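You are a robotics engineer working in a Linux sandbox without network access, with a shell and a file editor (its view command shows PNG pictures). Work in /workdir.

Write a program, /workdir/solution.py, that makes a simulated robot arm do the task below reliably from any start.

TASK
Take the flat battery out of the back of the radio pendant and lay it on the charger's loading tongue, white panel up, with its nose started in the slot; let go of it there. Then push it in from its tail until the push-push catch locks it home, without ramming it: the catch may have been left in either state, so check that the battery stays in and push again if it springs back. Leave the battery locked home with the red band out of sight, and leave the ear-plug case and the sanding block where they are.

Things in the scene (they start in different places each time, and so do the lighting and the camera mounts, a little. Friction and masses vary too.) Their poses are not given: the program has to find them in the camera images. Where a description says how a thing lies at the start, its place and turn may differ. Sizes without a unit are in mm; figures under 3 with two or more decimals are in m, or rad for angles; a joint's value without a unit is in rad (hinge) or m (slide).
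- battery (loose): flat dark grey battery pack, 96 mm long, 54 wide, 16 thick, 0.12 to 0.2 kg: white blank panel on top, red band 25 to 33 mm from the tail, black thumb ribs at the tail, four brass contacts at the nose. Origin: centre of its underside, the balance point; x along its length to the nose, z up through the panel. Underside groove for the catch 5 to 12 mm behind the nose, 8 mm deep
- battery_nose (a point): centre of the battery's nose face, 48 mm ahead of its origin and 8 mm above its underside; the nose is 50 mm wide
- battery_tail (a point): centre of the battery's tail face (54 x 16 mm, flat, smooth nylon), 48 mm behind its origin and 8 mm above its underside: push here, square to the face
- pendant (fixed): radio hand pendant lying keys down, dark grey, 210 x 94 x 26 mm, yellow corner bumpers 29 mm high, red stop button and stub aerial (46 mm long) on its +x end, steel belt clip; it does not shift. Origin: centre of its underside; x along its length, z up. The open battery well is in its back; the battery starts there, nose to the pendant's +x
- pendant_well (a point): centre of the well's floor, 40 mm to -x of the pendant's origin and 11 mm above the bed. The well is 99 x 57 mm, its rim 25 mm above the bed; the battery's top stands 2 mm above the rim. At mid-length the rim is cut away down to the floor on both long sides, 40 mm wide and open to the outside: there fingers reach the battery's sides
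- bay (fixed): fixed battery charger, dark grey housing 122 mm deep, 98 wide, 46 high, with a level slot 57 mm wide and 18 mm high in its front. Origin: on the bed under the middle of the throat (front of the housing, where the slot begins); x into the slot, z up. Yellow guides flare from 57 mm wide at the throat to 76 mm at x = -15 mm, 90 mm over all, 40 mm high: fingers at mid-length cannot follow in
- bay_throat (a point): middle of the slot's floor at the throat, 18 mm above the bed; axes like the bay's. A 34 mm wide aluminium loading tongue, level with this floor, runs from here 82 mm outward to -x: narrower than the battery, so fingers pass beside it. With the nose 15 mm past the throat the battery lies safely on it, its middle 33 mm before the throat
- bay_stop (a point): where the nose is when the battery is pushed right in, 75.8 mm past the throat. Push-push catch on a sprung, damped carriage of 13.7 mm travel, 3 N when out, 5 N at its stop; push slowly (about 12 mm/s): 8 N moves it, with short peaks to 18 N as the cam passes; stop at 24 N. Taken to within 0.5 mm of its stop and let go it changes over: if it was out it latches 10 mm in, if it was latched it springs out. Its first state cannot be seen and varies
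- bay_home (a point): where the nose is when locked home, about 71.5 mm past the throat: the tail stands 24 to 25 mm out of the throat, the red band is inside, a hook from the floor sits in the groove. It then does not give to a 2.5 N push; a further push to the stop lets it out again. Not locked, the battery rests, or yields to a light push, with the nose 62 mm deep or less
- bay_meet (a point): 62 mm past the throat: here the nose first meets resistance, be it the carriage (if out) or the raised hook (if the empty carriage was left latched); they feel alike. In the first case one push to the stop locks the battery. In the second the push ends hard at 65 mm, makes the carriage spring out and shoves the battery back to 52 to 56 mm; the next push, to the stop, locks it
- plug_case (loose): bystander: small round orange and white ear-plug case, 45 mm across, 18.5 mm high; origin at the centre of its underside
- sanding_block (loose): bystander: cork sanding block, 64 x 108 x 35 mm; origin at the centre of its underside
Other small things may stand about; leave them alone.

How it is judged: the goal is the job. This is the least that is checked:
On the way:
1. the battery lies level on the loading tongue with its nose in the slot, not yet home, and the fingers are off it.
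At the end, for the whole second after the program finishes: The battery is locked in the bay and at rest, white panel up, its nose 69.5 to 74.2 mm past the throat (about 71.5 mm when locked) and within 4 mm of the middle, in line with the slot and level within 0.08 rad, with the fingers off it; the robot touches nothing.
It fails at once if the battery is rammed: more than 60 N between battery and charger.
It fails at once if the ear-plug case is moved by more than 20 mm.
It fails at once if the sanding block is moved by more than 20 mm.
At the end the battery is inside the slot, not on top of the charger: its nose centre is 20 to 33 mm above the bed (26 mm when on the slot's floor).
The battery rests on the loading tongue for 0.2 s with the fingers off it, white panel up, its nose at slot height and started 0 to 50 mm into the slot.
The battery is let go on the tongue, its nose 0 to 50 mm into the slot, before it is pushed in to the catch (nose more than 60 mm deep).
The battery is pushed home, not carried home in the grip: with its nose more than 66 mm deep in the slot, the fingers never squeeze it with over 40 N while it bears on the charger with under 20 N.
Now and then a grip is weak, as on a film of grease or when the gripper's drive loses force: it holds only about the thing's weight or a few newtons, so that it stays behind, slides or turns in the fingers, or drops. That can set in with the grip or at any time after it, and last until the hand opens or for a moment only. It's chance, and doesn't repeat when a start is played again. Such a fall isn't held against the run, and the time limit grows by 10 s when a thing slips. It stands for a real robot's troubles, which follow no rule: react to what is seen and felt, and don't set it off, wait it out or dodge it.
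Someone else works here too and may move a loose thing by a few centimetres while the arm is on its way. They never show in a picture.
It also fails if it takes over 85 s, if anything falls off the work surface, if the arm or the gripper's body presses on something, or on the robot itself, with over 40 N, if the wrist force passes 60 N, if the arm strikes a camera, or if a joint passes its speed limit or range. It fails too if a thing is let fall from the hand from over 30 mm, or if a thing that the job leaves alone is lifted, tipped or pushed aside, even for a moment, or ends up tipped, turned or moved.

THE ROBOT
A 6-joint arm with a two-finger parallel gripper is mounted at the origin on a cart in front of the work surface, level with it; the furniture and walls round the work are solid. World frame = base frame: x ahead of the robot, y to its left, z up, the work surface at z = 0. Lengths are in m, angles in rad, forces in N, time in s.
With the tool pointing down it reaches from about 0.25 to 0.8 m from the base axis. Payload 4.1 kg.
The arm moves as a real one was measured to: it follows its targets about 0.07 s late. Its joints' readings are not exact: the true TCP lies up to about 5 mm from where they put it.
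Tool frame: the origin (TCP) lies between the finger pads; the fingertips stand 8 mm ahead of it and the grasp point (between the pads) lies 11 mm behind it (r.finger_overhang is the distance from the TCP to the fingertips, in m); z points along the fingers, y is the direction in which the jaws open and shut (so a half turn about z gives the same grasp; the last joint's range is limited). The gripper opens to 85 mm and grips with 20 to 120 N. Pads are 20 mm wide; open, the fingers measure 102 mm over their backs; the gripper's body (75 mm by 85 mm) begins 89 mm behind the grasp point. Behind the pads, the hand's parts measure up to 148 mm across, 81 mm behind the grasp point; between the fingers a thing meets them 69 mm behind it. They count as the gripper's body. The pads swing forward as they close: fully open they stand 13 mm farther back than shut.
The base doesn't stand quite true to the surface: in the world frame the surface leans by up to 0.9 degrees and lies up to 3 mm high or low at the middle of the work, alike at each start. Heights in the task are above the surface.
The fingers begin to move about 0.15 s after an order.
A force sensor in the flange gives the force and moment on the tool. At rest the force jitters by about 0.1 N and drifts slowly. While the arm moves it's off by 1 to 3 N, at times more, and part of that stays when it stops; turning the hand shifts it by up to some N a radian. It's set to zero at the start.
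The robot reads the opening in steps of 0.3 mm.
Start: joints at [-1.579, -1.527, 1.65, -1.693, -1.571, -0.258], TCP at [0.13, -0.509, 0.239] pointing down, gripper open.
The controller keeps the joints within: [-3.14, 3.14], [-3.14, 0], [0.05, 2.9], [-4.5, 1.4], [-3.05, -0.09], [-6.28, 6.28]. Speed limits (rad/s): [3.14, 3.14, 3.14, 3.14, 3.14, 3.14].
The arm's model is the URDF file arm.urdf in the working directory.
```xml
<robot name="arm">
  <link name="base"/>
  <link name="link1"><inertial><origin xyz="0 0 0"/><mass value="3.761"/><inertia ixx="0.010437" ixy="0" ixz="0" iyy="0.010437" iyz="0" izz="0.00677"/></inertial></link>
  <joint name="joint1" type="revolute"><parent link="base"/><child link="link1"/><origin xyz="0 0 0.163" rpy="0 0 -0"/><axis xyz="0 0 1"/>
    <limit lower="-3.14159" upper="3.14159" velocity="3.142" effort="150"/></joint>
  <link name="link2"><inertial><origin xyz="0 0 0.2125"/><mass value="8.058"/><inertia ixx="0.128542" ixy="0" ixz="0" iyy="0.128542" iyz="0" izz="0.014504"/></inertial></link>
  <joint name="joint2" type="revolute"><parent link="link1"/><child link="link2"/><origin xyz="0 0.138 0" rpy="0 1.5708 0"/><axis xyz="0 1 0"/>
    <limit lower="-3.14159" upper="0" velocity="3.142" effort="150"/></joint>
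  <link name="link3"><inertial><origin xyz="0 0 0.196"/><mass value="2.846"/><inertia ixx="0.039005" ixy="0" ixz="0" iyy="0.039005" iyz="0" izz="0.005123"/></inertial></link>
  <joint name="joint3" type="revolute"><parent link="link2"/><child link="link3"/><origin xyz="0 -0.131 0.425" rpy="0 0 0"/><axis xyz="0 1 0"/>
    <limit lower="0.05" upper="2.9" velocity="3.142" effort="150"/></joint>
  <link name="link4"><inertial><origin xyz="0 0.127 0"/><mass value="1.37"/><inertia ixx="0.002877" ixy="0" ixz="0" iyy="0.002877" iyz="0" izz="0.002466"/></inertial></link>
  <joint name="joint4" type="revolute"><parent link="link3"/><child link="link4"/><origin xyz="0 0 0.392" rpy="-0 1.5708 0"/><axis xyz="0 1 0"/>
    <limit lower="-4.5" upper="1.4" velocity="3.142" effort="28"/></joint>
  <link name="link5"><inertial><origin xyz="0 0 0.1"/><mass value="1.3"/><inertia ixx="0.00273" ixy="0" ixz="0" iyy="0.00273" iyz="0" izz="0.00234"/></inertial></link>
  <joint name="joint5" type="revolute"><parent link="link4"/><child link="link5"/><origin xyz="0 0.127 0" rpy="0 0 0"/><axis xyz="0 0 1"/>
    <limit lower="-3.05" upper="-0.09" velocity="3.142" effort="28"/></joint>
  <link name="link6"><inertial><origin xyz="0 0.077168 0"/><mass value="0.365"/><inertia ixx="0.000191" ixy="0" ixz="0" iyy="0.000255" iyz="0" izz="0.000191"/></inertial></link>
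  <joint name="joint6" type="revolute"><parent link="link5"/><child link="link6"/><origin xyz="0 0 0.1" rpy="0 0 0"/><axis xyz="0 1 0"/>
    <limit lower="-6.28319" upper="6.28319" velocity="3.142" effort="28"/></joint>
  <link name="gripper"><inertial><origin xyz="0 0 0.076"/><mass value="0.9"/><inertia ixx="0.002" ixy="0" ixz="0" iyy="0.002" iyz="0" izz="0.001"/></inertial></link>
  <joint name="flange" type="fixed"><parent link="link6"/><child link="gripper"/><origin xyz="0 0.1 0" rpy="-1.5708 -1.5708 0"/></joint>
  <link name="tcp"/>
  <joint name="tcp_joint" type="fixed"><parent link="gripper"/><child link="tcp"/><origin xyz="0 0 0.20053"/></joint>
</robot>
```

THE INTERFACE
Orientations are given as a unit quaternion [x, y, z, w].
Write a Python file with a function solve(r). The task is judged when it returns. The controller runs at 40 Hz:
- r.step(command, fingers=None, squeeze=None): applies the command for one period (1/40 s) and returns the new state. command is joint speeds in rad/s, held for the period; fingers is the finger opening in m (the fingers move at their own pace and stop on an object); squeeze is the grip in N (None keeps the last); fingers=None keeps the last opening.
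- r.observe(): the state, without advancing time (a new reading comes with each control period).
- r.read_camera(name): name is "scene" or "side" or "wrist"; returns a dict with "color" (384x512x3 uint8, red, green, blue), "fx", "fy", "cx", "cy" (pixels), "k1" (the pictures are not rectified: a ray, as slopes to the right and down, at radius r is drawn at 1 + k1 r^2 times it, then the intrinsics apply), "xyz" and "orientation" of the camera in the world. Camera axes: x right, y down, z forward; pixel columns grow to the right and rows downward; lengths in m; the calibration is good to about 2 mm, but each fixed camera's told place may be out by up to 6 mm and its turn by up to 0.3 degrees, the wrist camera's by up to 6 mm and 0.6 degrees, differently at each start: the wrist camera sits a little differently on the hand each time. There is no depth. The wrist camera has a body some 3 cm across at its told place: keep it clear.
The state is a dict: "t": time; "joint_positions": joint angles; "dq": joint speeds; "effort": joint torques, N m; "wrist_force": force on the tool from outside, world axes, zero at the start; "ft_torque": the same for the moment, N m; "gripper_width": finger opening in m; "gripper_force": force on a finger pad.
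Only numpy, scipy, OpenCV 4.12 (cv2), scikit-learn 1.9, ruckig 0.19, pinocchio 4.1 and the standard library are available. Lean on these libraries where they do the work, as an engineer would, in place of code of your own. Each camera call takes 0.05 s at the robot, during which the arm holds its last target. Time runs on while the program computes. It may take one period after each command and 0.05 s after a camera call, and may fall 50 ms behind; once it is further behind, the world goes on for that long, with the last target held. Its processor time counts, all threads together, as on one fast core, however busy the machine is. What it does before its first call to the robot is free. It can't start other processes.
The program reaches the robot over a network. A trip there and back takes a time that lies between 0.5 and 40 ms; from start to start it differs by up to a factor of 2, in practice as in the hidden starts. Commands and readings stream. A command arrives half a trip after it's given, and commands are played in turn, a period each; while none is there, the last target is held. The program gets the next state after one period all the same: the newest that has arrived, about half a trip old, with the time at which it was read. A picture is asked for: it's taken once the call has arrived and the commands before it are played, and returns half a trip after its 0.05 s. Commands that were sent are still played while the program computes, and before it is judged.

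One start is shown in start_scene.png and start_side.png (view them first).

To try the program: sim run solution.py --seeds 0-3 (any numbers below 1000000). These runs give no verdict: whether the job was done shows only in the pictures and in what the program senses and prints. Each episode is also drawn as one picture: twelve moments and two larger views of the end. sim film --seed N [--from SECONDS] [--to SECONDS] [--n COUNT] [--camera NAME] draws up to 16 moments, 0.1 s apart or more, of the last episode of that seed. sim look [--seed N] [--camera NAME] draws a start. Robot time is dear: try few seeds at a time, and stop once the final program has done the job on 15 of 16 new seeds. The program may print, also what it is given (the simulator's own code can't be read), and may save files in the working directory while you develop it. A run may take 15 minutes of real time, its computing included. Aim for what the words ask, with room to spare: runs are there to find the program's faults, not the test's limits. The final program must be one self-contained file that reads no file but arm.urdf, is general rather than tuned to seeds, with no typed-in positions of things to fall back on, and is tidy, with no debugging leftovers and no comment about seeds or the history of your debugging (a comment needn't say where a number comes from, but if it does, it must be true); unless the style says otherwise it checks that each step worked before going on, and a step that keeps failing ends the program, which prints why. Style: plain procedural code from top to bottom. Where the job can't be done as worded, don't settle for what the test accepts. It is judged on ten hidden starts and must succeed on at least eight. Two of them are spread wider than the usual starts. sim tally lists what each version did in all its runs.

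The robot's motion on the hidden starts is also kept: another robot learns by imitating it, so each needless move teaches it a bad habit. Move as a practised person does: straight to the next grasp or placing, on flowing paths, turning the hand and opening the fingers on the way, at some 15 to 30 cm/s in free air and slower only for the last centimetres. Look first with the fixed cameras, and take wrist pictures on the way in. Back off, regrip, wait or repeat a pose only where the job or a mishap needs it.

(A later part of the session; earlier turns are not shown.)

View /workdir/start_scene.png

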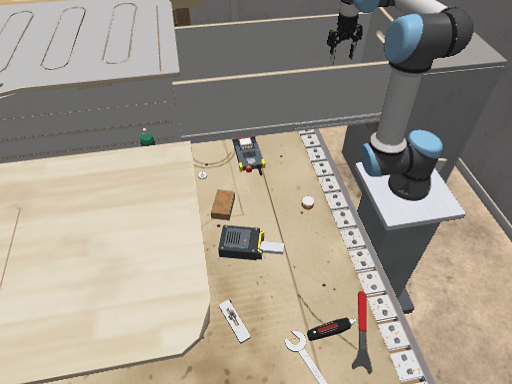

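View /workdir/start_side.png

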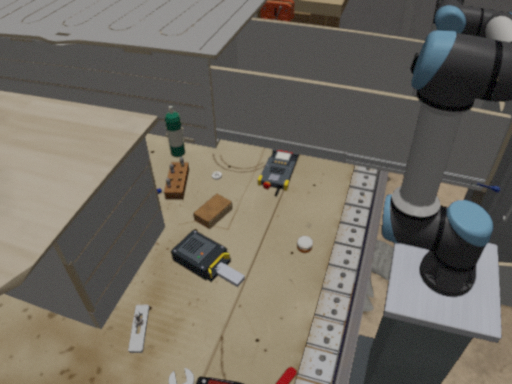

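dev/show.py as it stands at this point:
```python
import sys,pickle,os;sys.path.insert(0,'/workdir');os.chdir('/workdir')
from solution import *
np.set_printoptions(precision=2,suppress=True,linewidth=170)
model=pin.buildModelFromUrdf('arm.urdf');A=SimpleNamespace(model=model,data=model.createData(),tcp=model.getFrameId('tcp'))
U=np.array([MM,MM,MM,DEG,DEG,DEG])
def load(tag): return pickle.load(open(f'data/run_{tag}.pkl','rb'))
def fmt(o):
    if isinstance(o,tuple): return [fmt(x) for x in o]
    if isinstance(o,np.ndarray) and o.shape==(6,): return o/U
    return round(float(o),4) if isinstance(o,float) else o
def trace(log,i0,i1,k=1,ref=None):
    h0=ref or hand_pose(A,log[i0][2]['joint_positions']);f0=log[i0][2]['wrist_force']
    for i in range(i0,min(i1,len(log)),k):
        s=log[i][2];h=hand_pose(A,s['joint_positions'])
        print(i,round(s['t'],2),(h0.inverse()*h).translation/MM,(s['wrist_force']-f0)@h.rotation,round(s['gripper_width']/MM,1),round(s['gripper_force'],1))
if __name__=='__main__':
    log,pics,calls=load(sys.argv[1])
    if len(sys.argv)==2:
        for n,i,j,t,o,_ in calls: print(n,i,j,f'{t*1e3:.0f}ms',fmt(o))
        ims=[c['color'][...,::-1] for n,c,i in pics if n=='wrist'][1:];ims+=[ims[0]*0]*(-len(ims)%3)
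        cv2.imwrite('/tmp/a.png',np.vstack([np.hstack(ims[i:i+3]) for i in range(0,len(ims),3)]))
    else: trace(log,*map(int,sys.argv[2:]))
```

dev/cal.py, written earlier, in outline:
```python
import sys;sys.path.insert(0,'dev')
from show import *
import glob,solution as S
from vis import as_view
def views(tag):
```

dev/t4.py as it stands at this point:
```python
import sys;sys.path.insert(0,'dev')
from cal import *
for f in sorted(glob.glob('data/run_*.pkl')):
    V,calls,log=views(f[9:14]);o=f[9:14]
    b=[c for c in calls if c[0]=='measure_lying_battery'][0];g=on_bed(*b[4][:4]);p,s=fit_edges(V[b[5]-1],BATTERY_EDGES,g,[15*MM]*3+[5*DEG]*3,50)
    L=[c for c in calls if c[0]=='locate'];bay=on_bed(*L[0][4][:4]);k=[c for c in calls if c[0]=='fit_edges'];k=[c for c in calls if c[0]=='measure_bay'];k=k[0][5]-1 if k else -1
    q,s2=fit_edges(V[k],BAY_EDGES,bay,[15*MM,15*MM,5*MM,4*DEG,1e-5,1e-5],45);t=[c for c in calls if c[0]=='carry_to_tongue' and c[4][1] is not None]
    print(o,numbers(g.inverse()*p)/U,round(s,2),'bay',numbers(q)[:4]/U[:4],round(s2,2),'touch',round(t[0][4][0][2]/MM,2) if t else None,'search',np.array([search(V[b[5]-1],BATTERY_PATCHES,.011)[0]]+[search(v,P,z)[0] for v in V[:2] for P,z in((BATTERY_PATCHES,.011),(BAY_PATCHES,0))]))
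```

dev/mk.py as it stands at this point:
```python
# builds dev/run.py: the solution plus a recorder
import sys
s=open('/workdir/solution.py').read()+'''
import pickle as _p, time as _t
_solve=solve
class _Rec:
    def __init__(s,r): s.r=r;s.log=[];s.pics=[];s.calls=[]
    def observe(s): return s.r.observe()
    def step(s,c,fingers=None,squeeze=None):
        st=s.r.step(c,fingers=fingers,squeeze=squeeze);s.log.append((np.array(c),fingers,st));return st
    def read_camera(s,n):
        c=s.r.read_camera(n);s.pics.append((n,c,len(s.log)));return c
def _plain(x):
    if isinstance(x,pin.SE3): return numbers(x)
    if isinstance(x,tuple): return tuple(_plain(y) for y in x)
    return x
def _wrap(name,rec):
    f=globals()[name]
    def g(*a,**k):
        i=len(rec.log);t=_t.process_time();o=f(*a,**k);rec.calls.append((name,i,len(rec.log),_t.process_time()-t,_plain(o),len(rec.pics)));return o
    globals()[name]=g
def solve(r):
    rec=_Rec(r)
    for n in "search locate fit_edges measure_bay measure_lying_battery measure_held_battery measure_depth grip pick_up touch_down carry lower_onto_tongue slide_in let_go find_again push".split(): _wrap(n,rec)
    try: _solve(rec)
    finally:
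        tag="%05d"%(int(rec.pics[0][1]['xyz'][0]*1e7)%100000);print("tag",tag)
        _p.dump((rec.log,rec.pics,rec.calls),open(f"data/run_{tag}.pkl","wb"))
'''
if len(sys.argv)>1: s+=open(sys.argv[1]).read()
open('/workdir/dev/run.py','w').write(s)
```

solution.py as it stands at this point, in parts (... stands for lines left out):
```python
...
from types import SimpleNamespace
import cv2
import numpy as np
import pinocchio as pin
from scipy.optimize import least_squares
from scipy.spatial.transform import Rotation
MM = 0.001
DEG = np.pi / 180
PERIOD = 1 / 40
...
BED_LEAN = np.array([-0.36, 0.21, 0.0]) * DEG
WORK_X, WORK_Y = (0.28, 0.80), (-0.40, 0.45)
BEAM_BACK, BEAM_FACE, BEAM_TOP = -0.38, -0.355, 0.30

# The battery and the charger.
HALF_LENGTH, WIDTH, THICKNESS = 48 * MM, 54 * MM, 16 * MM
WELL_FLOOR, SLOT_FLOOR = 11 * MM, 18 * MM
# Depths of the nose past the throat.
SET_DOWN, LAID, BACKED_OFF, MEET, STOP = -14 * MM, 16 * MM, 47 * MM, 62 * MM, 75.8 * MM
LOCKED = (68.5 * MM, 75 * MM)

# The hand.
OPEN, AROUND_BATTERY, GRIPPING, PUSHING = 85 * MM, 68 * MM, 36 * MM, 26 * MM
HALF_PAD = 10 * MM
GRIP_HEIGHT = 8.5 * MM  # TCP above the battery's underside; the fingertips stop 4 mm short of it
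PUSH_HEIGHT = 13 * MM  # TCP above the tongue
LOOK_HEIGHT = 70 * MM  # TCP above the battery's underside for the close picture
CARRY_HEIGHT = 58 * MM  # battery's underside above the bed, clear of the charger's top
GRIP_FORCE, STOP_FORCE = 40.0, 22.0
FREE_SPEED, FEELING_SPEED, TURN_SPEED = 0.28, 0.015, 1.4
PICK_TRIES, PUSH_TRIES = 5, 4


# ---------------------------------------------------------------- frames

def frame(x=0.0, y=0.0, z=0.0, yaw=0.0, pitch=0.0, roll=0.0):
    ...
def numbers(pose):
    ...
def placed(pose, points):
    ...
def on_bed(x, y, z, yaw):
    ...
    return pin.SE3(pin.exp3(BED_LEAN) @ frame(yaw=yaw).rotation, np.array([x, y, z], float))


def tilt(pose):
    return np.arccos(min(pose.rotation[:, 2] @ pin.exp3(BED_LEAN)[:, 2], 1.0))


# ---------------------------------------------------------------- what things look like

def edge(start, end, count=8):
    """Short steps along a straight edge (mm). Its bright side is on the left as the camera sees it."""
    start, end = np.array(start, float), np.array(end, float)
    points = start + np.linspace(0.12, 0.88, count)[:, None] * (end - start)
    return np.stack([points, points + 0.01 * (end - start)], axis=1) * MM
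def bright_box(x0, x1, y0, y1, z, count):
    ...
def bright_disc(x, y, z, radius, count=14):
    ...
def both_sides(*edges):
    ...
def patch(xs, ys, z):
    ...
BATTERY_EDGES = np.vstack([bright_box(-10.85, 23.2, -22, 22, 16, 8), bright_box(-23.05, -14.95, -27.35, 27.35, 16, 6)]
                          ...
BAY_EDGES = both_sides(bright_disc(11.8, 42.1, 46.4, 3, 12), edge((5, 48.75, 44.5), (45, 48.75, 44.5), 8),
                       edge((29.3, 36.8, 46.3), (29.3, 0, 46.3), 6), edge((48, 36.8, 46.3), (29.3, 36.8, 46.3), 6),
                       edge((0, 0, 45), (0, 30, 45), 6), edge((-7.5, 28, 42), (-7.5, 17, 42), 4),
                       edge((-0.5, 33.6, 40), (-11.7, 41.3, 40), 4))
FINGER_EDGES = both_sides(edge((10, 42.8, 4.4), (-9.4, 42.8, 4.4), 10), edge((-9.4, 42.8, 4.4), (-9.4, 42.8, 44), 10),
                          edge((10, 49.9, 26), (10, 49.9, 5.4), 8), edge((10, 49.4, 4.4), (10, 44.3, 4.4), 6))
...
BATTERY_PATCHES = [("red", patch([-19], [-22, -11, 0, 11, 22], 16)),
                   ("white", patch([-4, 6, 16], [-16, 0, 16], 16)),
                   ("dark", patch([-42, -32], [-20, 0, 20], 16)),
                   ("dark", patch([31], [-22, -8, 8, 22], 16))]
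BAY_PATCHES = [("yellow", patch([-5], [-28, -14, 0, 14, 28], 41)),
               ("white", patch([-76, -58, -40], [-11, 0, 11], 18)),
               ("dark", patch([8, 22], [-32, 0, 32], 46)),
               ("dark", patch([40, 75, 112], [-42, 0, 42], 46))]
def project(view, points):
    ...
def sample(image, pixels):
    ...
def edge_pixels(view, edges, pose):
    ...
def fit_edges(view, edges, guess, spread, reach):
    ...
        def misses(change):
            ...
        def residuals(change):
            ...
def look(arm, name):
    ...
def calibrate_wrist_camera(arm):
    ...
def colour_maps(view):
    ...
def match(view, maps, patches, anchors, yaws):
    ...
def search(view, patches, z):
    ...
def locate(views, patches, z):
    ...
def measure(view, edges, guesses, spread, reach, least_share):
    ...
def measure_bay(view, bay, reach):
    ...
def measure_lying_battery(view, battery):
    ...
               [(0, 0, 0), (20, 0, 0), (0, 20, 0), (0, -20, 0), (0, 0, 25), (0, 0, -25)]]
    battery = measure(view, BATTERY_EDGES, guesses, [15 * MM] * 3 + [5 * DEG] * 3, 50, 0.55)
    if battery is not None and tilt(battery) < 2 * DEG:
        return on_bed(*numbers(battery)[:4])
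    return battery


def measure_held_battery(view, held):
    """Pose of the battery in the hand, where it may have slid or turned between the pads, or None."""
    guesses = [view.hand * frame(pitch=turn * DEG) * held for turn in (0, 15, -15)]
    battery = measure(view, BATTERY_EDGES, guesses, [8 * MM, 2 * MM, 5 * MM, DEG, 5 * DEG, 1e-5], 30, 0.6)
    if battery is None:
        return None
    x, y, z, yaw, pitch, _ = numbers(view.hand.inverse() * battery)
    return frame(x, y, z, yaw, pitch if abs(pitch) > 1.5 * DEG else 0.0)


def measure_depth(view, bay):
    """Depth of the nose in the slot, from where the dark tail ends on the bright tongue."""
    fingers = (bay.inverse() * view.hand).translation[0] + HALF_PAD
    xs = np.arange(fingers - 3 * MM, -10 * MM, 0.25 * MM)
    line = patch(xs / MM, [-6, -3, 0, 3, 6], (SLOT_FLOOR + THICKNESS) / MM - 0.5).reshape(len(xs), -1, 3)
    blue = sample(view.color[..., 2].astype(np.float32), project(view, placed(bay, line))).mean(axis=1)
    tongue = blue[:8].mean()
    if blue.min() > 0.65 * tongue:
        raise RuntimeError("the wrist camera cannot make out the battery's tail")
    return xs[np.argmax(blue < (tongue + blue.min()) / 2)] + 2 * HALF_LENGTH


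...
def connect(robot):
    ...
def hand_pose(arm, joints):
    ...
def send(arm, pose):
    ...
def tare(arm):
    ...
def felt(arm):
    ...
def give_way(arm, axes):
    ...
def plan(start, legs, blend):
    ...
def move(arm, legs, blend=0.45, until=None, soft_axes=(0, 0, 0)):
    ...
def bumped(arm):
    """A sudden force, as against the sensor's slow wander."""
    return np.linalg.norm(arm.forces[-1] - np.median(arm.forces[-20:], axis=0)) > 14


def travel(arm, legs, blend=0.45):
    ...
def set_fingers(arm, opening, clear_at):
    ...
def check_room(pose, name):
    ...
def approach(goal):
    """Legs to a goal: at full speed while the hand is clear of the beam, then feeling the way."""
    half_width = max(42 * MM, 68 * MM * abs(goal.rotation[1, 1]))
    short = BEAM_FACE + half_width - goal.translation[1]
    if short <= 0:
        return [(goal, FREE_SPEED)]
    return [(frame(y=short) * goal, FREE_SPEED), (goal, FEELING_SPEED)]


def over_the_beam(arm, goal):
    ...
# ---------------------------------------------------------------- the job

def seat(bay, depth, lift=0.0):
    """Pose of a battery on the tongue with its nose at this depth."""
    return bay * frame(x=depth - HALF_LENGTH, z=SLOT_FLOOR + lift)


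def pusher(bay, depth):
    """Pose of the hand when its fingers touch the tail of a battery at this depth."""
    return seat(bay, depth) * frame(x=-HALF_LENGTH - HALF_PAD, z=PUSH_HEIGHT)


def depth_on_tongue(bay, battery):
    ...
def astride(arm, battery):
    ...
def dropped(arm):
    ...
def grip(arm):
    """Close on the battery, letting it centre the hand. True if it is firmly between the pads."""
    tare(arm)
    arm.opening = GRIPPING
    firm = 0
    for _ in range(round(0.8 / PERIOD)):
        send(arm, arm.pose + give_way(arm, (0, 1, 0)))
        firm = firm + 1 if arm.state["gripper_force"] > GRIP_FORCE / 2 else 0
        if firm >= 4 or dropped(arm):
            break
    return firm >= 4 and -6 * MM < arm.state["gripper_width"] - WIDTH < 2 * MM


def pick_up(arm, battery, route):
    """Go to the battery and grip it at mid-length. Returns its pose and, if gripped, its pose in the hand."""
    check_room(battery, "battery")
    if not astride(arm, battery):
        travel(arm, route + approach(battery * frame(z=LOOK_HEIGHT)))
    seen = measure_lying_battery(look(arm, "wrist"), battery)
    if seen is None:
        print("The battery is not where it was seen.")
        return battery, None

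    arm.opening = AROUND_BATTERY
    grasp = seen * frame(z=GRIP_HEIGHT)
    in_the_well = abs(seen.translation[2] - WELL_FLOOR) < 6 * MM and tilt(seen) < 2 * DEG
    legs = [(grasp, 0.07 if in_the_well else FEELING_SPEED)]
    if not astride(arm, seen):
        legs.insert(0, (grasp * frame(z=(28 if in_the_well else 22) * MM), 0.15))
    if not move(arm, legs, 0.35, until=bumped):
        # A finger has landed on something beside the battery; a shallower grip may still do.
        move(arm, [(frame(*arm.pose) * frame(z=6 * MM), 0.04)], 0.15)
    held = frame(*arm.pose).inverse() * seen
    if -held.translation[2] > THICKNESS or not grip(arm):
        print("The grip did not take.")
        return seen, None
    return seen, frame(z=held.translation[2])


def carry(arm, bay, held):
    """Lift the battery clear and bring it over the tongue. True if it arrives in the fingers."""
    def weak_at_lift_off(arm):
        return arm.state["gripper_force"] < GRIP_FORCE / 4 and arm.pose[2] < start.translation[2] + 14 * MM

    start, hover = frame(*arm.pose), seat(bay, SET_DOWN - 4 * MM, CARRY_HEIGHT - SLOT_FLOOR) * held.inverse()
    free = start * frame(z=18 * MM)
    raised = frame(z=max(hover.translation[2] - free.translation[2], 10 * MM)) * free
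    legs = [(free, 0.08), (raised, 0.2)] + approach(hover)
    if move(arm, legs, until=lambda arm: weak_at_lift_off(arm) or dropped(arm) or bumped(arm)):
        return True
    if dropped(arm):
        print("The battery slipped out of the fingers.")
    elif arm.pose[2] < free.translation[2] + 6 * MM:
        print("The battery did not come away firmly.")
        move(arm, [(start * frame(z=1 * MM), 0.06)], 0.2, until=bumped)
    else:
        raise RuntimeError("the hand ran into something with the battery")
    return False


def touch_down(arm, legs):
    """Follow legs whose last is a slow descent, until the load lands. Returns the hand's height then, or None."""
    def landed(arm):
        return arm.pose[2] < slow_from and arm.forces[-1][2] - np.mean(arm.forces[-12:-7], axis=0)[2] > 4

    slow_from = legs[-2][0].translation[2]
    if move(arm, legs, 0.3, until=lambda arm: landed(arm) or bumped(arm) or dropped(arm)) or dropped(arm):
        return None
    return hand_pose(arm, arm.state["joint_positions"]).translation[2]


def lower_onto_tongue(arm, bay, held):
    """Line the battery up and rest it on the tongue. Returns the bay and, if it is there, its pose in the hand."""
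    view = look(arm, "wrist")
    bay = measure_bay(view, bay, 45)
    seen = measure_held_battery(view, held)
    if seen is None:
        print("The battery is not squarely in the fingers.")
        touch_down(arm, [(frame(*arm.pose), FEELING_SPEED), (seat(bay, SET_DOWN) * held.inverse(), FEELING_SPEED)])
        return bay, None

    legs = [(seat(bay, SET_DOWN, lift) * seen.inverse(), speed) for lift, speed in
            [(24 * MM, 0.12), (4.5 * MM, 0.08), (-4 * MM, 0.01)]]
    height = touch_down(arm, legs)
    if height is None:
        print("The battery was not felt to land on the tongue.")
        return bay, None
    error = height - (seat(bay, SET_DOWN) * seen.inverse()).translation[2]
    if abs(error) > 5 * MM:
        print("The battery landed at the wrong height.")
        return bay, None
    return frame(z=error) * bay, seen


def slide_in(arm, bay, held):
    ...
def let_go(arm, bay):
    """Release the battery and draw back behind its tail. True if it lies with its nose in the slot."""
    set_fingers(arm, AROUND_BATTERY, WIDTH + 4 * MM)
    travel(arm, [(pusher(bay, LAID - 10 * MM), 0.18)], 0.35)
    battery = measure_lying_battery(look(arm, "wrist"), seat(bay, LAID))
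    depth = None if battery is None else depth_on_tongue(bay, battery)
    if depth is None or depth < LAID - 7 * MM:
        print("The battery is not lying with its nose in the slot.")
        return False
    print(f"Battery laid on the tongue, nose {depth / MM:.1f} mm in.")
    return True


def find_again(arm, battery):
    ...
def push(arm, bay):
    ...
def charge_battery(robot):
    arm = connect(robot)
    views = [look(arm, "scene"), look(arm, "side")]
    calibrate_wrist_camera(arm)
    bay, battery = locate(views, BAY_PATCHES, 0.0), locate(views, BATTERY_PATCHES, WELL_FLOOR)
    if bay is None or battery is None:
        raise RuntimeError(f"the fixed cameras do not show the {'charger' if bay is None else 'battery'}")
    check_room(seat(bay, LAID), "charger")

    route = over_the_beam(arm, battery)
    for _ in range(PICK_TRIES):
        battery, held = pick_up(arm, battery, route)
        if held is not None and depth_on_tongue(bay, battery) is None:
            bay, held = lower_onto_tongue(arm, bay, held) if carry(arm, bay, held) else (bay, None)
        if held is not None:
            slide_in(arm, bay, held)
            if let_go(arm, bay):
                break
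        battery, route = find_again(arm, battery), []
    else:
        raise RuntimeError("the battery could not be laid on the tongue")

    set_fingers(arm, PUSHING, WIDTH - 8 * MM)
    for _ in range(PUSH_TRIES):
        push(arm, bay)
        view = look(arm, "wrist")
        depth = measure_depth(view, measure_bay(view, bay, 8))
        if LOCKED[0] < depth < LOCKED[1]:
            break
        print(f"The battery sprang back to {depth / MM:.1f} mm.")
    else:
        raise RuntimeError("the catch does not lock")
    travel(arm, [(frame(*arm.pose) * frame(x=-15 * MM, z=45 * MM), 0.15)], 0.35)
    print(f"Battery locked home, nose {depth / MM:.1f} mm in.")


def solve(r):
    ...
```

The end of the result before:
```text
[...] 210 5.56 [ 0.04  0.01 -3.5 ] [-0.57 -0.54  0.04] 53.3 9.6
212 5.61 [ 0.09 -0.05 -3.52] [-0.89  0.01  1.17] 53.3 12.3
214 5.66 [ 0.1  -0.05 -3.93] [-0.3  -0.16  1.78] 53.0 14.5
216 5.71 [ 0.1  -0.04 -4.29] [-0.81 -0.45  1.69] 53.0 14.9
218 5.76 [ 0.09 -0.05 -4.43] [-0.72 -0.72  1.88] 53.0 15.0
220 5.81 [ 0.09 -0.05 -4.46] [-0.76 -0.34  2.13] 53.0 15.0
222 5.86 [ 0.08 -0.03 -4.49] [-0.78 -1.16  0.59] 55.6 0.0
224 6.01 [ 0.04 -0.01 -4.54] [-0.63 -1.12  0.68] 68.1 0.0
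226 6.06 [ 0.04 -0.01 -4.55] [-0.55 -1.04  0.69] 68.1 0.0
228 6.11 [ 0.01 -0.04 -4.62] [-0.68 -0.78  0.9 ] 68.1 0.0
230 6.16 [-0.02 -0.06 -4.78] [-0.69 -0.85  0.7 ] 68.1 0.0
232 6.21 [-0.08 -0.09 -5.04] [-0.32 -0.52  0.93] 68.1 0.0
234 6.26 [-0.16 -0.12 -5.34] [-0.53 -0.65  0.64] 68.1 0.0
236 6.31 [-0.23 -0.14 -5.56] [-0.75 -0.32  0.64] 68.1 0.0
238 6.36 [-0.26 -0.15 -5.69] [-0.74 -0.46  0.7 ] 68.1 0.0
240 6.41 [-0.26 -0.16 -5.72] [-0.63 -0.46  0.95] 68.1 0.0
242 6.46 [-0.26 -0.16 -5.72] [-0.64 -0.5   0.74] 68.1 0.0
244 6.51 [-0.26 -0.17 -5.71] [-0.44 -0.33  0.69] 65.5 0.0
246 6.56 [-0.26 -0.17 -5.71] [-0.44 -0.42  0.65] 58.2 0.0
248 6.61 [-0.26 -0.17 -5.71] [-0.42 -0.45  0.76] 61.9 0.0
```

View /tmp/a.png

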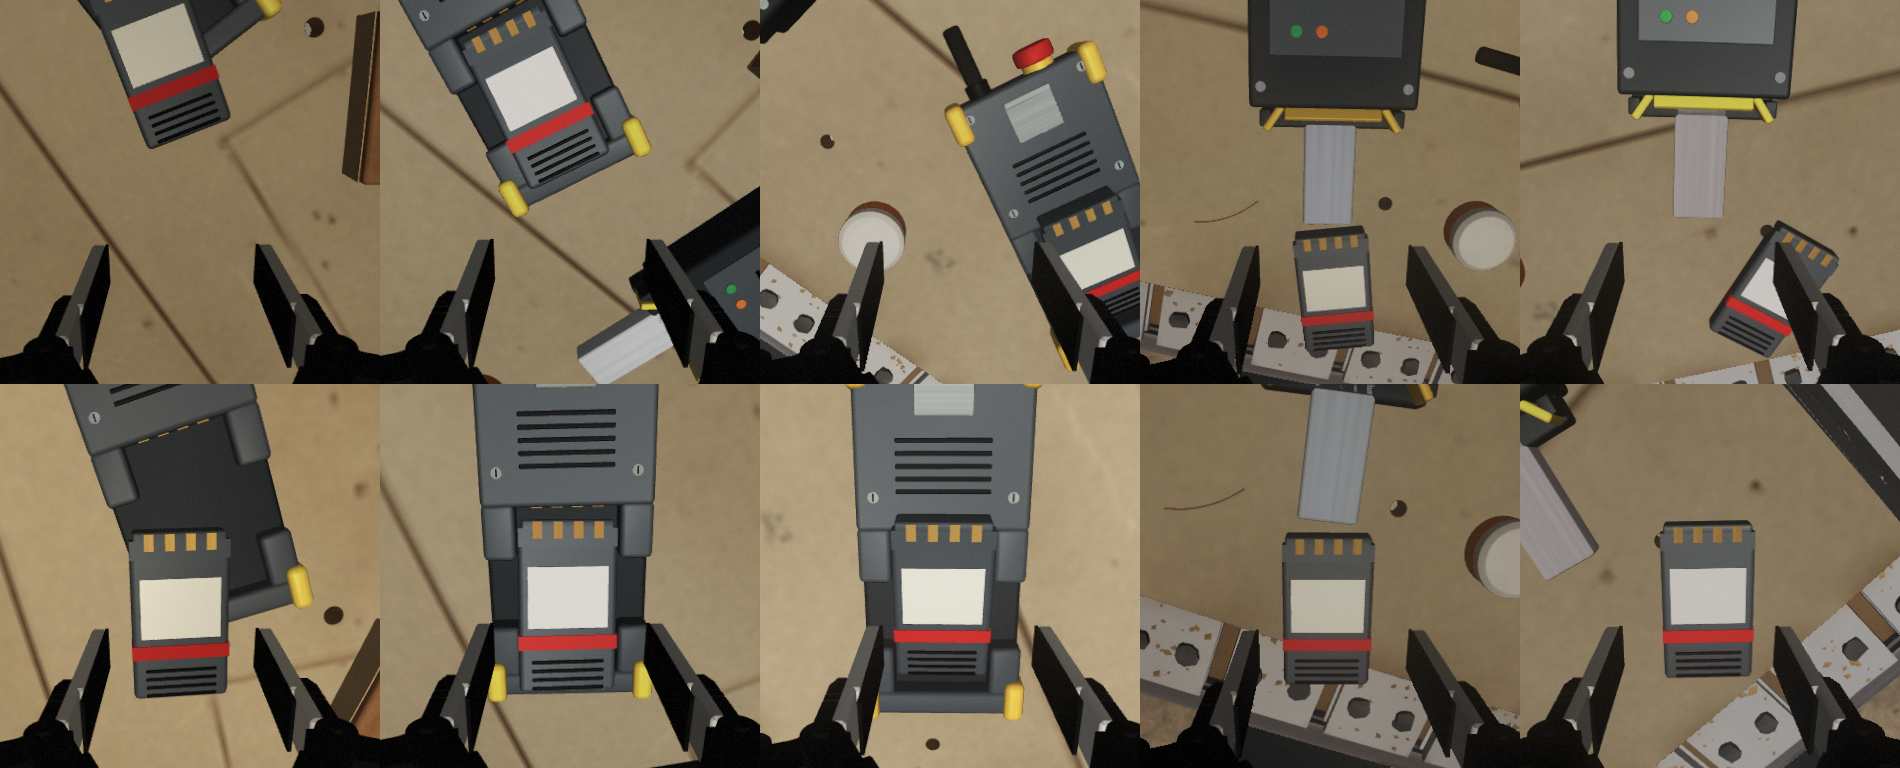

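```bash
cd /workdir; python3 - <<'E'
s=open('solution.py').read()
def rep(a,b):
    global s
    assert s.count(a)==1,(s.count(a),a);s=s.replace(a,b)
rep('''    """A sudden force, as against the sensor's slow wander."""
    return np.linalg.norm(arm.forces[-1] - np.median(arm.forces[-20:], axis=0)) > 14
''','''    """Whether the force has suddenly grown, as against the sensor's slow wander."""
    now, lately = arm.forces[-1] - arm.zero, np.median(arm.forces[-20:], axis=0) - arm.zero
    return np.linalg.norm(now - lately) > 14 and np.linalg.norm(now) > np.linalg.norm(lately)
''')
rep("GRIP_FORCE, STOP_FORCE = 40.0, 22.0","GRIP_FORCE, STOP_FORCE = 30.0, 22.0")
rep("give_way(arm, (0, 1, 0)))","give_way(arm, (0, 1, 1)))")
rep("max(42 * MM, 68 * MM * abs(goal.rotation[1, 1]))\n    short = BEAM_FACE + half_width","max(42 * MM, 68 * MM * abs(goal.rotation[1, 1]), -100 * MM * goal.rotation[1, 0])  # body, knuckle, camera\n    short = BEAM_FACE + half_width")
s=s.replace("half_width","bulk")
rep('''    in_the_well = abs(seen.translation[2] - WELL_FLOOR) < 6 * MM and tilt(seen) < 2 * DEG
    legs = [(grasp, 0.07 if in_the_well else FEELING_SPEED)]
    if not astride(arm, seen):
        legs.insert(0, (grasp * frame(z=(28 if in_the_well else 22) * MM), 0.15))
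''','''    in_the_well = abs(seen.translation[2] - WELL_FLOOR) < 5 * MM and tilt(seen) < 2 * DEG
    legs = [(grasp, 0.07 if in_the_well else FEELING_SPEED)]
    if not astride(arm, seen):
        legs.insert(0, (grasp * frame(z=24 * MM), 0.15))
''')
rep('''    def weak_at_lift_off(arm):
        return arm.state["gripper_force"] < GRIP_FORCE / 4 and arm.pose[2] < start.translation[2] + 14 * MM
''','''    def trouble(arm):
        risen = arm.pose[2] - start.translation[2]
        weak_at_lift_off = arm.state["gripper_force"] < GRIP_FORCE / 2 and risen < 14 * MM
        return weak_at_lift_off or dropped(arm) or (risen > 2 * MM and bumped(arm))
''')
rep("until=lambda arm: weak_at_lift_off(arm) or dropped(arm) or bumped(arm)):","until=trouble):")
rep('''        if held is not None and depth_on_tongue(bay, battery) is None:
            bay, held = lower_onto_tongue(arm, bay, held) if carry(arm, bay, held) else (bay, None)
        if held is not None:
            slide_in(arm, bay, held)
            if let_go(arm, bay):
                break
''','''        if held is not None:
            if depth_on_tongue(bay, battery) is not None:
                bay = measure_bay(look(arm, "wrist"), bay, 45)
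            elif carry(arm, bay, held):
                bay, held = lower_onto_tongue(arm, bay, held)
            else:
                held = None
        if held is not None:
            slide_in(arm, bay, held)
            if let_go(arm, bay):
                break
''')
open('solution.py','w').write(s)
E
python3 - <<'E'
import sys,glob;sys.path.insert(0,'dev')
from show import *
for f in glob.glob('data/run_*'):
    log,pics,calls=load(f[9:14]);F=np.array([s['wrist_force'] for _,_,s in log])
    b=np.array([np.linalg.norm(F[i]-np.median(F[max(0,i-19):i+1],0)) for i in range(len(F))])
    g=[c for c in calls if c[0]=='grip'];c=[c for c in calls if c[0]=='carry' and c[4]][-1];t=[c for c in calls if c[0]=='touch_down'][-1];s=[c for c in calls if c[0]=='slide_in'][-1]
    print(f,'travel',b[:g[0][1]].max().round(1),'carry',b[c[1]+20:c[2]].max().round(1),'grip peaks',[np.linalg.norm(F[x[1]:x[2]]-F[x[1]],axis=1).max().round(1) for x in g],'touch',(F[t[1]:s[1]+8,2]-F[t[1],2]).max().round(1),'slide',abs(F[s[1]+14:s[2]]-F[t[2]-10]).max(0))
E
cat > dev/drop2.py <<'E'

# fingers let go while lowering / sliding, or the battery is pitched in the hand
_step=_Rec.step;_st={'n':None,'len':7}
_low=lower_onto_tongue;_sl=slide_in
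def _mode(arm): return MODES[int(arm.robot.pics[0][1]['xyz'][0]*1e7)%len(MODES)]
MODES=['low1','low2','slide']
def lower_onto_tongue(arm,bay,held):
    if _st['n'] is None and _mode(arm)!='slide':
        print('mode',_mode(arm));_st['n']=len(arm.robot.log)+(3 if _mode(arm)=='low1' else 14);_st['len']=40
    return _low(arm,bay,held)
def slide_in(arm,bay,held):
    if _st['n'] is None: print('mode slide');_st['n']=len(arm.robot.log)+20;_st['len']=35
    return _sl(arm,bay,held)
def _s(s,c,fingers=None,squeeze=None):
    if _st['n'] is not None and 0<=len(s.log)-_st['n']<_st['len']: fingers=max(.058,fingers)
    return _step(s,c,fingers,squeeze)
_Rec.step=_s
E
rm data/run_*; python3 dev/mk.py dev/drop2.py; sim run dev/run.py --seeds 20-24
```

```text
data/run_65246.pkl travel 2.9 carry 3.1 grip peaks [np.float64(15.9), np.float64(17.7)] touch 8.9 slide [1.36 1.08 2.49]
data/run_52905.pkl travel 3.2 carry 3.4 grip peaks [np.float64(22.3), np.float64(37.0)] touch 12.8 slide [0.79 1.07 0.96]
data/run_53270.pkl travel 3.3 carry 3.1 grip peaks [np.float64(19.2), np.float64(13.2)] touch 6.2 slide [1.15 1.18 1.39]
data/run_70197.pkl travel 3.3 carry 2.9 grip peaks [np.float64(28.9), np.float64(34.8)] touch 11.7 slide [1.22 0.97 1.01]
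data/run_08442.pkl travel 3.6 carry 3.3 grip peaks [np.float64(28.1), np.float64(28.2)] touch 9.5 slide [0.87 0.78 1.44]
data/run_51888.pkl travel 3.3 carry 3.4 grip peaks [np.float64(32.3), np.float64(36.5), np.float64(27.0)] touch 13.7 slide [0.71 1.07 1.2 ]
seed 20: ran (28.34 s, 0.05 s of it while the program computed)
  peaks (forces smoothed over 0.04 s; joint_speed as a share of its limit): {'wrist_N': 23.99, 'joint_speed': 0.26}
  printed:
    mode slide
    The battery is not lying with its nose in the slot.
    Battery laid on the tongue, nose 15.9 mm in.
    The battery sprang back to 53.7 mm.
    Battery locked home, nose 72.1 mm in.
    tag 90067
seed 21: ran (21.96 s, 0.05 s of it while the program computed)
  peaks (forces smoothed over 0.04 s; joint_speed as a share of its limit): {'wrist_N': 23.85, 'joint_speed': 0.21}
  printed:
    mode low2
    The battery was not felt to land on the tongue.
    Battery laid on the tongue, nose 15.6 mm in.
    Battery locked home, nose 72.1 mm in.
    tag 55979
seed 22: ran (21.42 s)
  peaks (forces smoothed over 0.04 s; joint_speed as a share of its limit): {'wrist_N': 24.12, 'joint_speed': 0.6}
  printed:
    mode low2
    The battery was not felt to land on the tongue.
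    Battery laid on the tongue, nose 15.5 mm in.
    Battery locked home, nose 72.3 mm in.
    tag 94075
seed 23: ran (22.54 s, 0.06 s of it while the program computed)
  peaks (forces smoothed over 0.04 s; joint_speed as a share of its limit): {'wrist_N': 24.24, 'joint_speed': 0.22}
  printed:
    mode low2
    The battery was not felt to land on the tongue.
    Battery laid on the tongue, nose 16.0 mm in.
    Battery locked home, nose 72.1 mm in.
    tag 60335
seed 24: ran (26.26 s)
  peaks (forces smoothed over 0.04 s; joint_speed as a share of its limit): {'wrist_N': 23.72, 'joint_speed': 0.34}
  printed:
    mode low2
    The battery was not felt to land on the tongue.
    The battery is not lying with its nose in the slot.
    Battery laid on the tongue, nose 15.5 mm in.
    Battery locked home, nose 71.8 mm in.
    tag 96068
seed 20 drawn, picture: /workdir/pics/film_27_20.png
seed 21 drawn, picture: /workdir/pics/film_27_21.png
seed 22 drawn, picture: /workdir/pics/film_27_22.png
seed 23 drawn, picture: /workdir/pics/film_27_23.png
seed 24 drawn, picture: /workdir/pics/film_27_24.png
5 run
```

```bash
cd /workdir; python3 dev/show.py 96068 | grep -E "^(measure|locate|grip|carry|lower|touch|find|pick|slide|let)"; python3 - <<'E'
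import sys,glob;sys.path.insert(0,'dev')
from show import *
for f in glob.glob('data/run_*'):
    log,pics,calls=load(f[9:14]);F=np.array([s['wrist_force'] for _,_,s in log])
    g=[c for c in calls if c[0]=='grip'];s=[c for c in calls if c[0]=='slide_in'][-1]
    print(f,'grip peaks',[float(np.linalg.norm(F[x[1]:x[2]]-F[x[1]],axis=1).max().round(1)) for x in g],'slide',abs(F[s[1]+14:s[2]]-F[g[-1][1]]).max(0),log[g[0][2]][2]['gripper_force'])
E
```

View /tmp/a.png

```text
locate 0 0 136ms [638.61 110.2    0.    -1.21   0.2   -0.36]
locate 0 0 60ms [ 466.87 -283.92   11.     40.54    0.39   -0.14]
measure_lying_battery 119 119 31ms [ 470.33 -281.36   15.58   43.54    0.4    -0.12]
grip 155 169 19ms True
pick_up 0 169 305ms [array([ 470.33, -281.36,   15.58,   43.54,    0.4 ,   -0.12]), array([ 0. ,  0. , -8.5,  0. , -0. ,  0. ])]
carry 169 258 155ms True
measure_bay 258 258 35ms [639.47 114.97   1.87   0.99   0.22  -0.36]
measure_held_battery 258 258 28ms [-0.32  0.08 -9.18 -0.12  0.    0.  ]
touch_down 258 318 130ms None
lower_onto_tongue 258 318 201ms [array([639.47, 114.97,   1.87,   0.99,   0.22,  -0.36]), None]
locate 358 358 24ms [574.62 114.35  11.     1.88   0.22  -0.35]
find_again 318 358 97ms [574.62 114.35  11.     1.88   0.22  -0.35]
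measure_lying_battery 381 381 32ms [577.55 114.22  19.78   2.12   0.22  -0.35]
grip 466 480 22ms True
pick_up 358 480 260ms [array([577.55, 114.22,  19.78,   2.12,   0.22,  -0.35]), array([ 0. ,  0. , -8.5,  0. , -0. ,  0. ])]
measure_bay 480 480 31ms [639.13 114.74   1.53   0.98   0.22  -0.36]
slide_in 480 531 73ms None
measure_lying_battery 569 569 40ms [604.11 114.69  17.19   1.02   7.7   -1.22]
let_go 531 569 105ms False
locate 599 599 30ms [602.23 116.7   11.     1.43   0.22  -0.35]
find_again 569 599 92ms [602.23 116.7   11.     1.43   0.22  -0.35]
measure_lying_battery 627 627 39ms [607.06 114.61  19.39   1.09   0.22  -0.36]
grip 712 726 24ms True
pick_up 599 726 300ms [array([607.06, 114.61,  19.39,   1.09,   0.22,  -0.36]), array([ 0. ,  0. , -8.5,  0. , -0. ,  0. ])]
measure_bay 726 726 28ms [639.06 114.42   1.34   1.02   0.22  -0.36]
slide_in 726 737 22ms None
measure_lying_battery 775 775 52ms [606.61 114.62  19.77   1.     0.22  -0.36]
let_go 737 775 129ms True
measure_bay 944 944 24ms [639.13 114.7    1.57   0.98   0.22  -0.36]
measure_depth 944 944 0ms 0.0718
data/run_94075.pkl grip peaks [8.8, 5.8] slide [0.73 1.34 2.19] 33.192803263664246
data/run_90067.pkl grip peaks [10.5, 5.8] slide [1.76 0.75 6.22] 31.940674781799316
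Traceback (most recent call last):
  File "<stdin>", line 6, in <module>
ValueError: zero-size array to reduction operation maximum which has no identity
```

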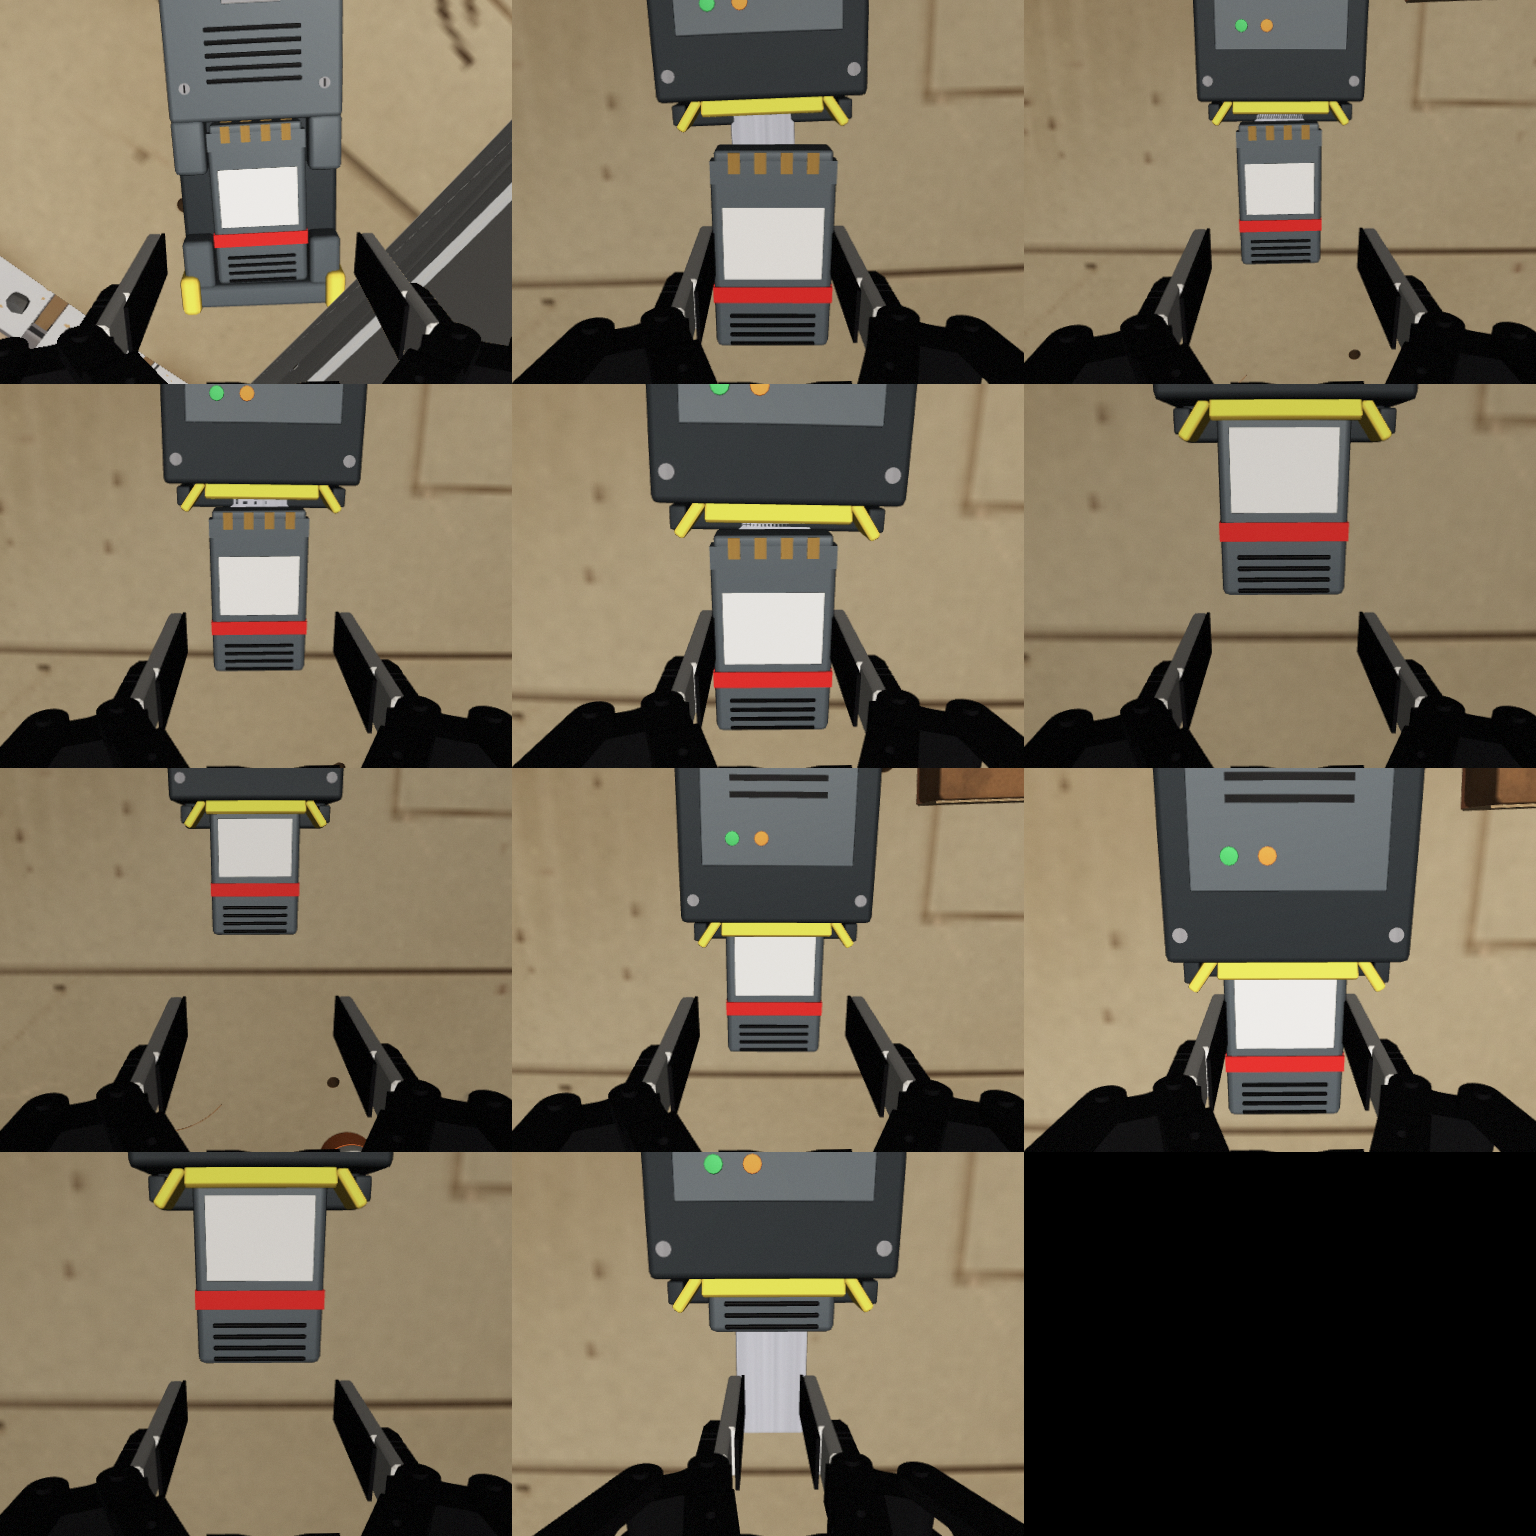

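```bash
cd /workdir; python3 - <<'E'
s=open('solution.py').read()
def rep(a,b):
    global s
    assert s.count(a)==1,(s.count(a),a);s=s.replace(a,b)
rep('''    battery = measure_lying_battery(look(arm, "wrist"), seat(bay, LAID))
''','''    battery = measure_laid_battery(look(arm, "wrist"), bay)
''')
rep('''def measure_held_battery''','''def measure_laid_battery(view, bay):
    """Pose of a battery that lies level on the tongue, from the edges outside the slot, or None."""
    outside = BATTERY_EDGES[BATTERY_EDGES[:, 0, 0] < 15 * MM]
    return measure(view, outside, [seat(bay, LAID)], [15 * MM, 5 * MM, 2 * MM, 5 * DEG, 1e-5, 1e-5], 30, 0.75)


def measure_held_battery''')
a=s.index("def seat(");b=s.index("def pusher(");seat=s[a:b];s=s[:a]+s[b:]
rep("# ---------------------------------------------------------------- what things look like",seat+"# ---------------------------------------------------------------- what things look like")
rep('''    tongue = blue[:8].mean()
    if blue.min() > 0.65 * tongue:
        raise RuntimeError("the wrist camera cannot make out the battery's tail")
    return xs[np.argmax(blue < (tongue + blue.min()) / 2)] + 2 * HALF_LENGTH
''','''    dark = blue < 0.75 * blue[:8].mean()
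    if not dark.any():
        raise RuntimeError("the wrist camera cannot make out the battery's tail")
    return xs[dark.argmax()] + 2 * HALF_LENGTH
''')
rep("LOCKED = (68.5 * MM, 75 * MM)","LOCKED = (68.5 * MM, 75.5 * MM)")
open('solution.py','w').write(s)
E
sed -i 's/measure_lying_battery measure_held/measure_lying_battery measure_laid_battery measure_held/' dev/mk.py
cat > dev/t5.py <<'E'
import sys;sys.path.insert(0,'dev')
from cal import *
for f in sorted(glob.glob('data/run_*.pkl')):
    V,calls,log=views(f[9:14])
    for c in calls:
        if c[0]=='measure_bay': bay=frame(*c[4])
        if c[0]=='let_go':
            v=V[c[5]-1];p=measure_laid_battery(v,bay);E=BATTERY_EDGES[BATTERY_EDGES[:,0,0]<15*MM]
            print(f[9:14],'laid',c[4],None if p is None else (numbers(seat(bay,0).inverse()*p)/U,fit_edges(v,E,p,[1e-4]*6,3)[1]))
        if c[0]=='measure_depth':
            v=V[c[5]-1];d=measure_depth(v,bay);xs=d/MM-96+np.arange(-5,6,1.)
            print('   depth',round(d/MM,1),sample(v.color[...,2],project(v,placed(bay,patch(xs,[0],33.5)))[None])[0])
E
python3 dev/t5.py
```

```text
55979 laid True (array([15.36,  0.62, -0.15, -0.02, -0.  , -0.  ]), np.float64(1.0))
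   depth 71.9 [181 182 182 182 181 143  39  23  23  99 100]
60335 laid True None
   depth 71.8 [202 203 201 203 204 116  51  17  27  82  81]
90067 laid False None
90067 laid True (array([15.72,  0.49,  0.25, -0.09, -0.  , -0.  ]), np.float64(0.8636363636363636))
   depth 53.5 [182 182 184 182 183 118  31  26  75  83  82]
   depth 72.1 [176 176 177 176 176  94  37  28  64  79  77]
94075 laid True (array([15.25,  0.79, -0.32, -0.02, -0.  ,  0.  ]), np.float64(1.0))
   depth 72.0 [180 178 180 177 176 108  29  26  42  96  97]
96068 laid False (array([15.21,  0.57, -0.15, -0.04, -0.  ,  0.  ]), np.float64(1.0))
96068 laid True (array([15.23,  0.66,  0.05, -0.07, -0.  , -0.  ]), np.float64(1.0))
   depth 71.8 [200 201 201 200 200  97  49  22  34 100 102]
```

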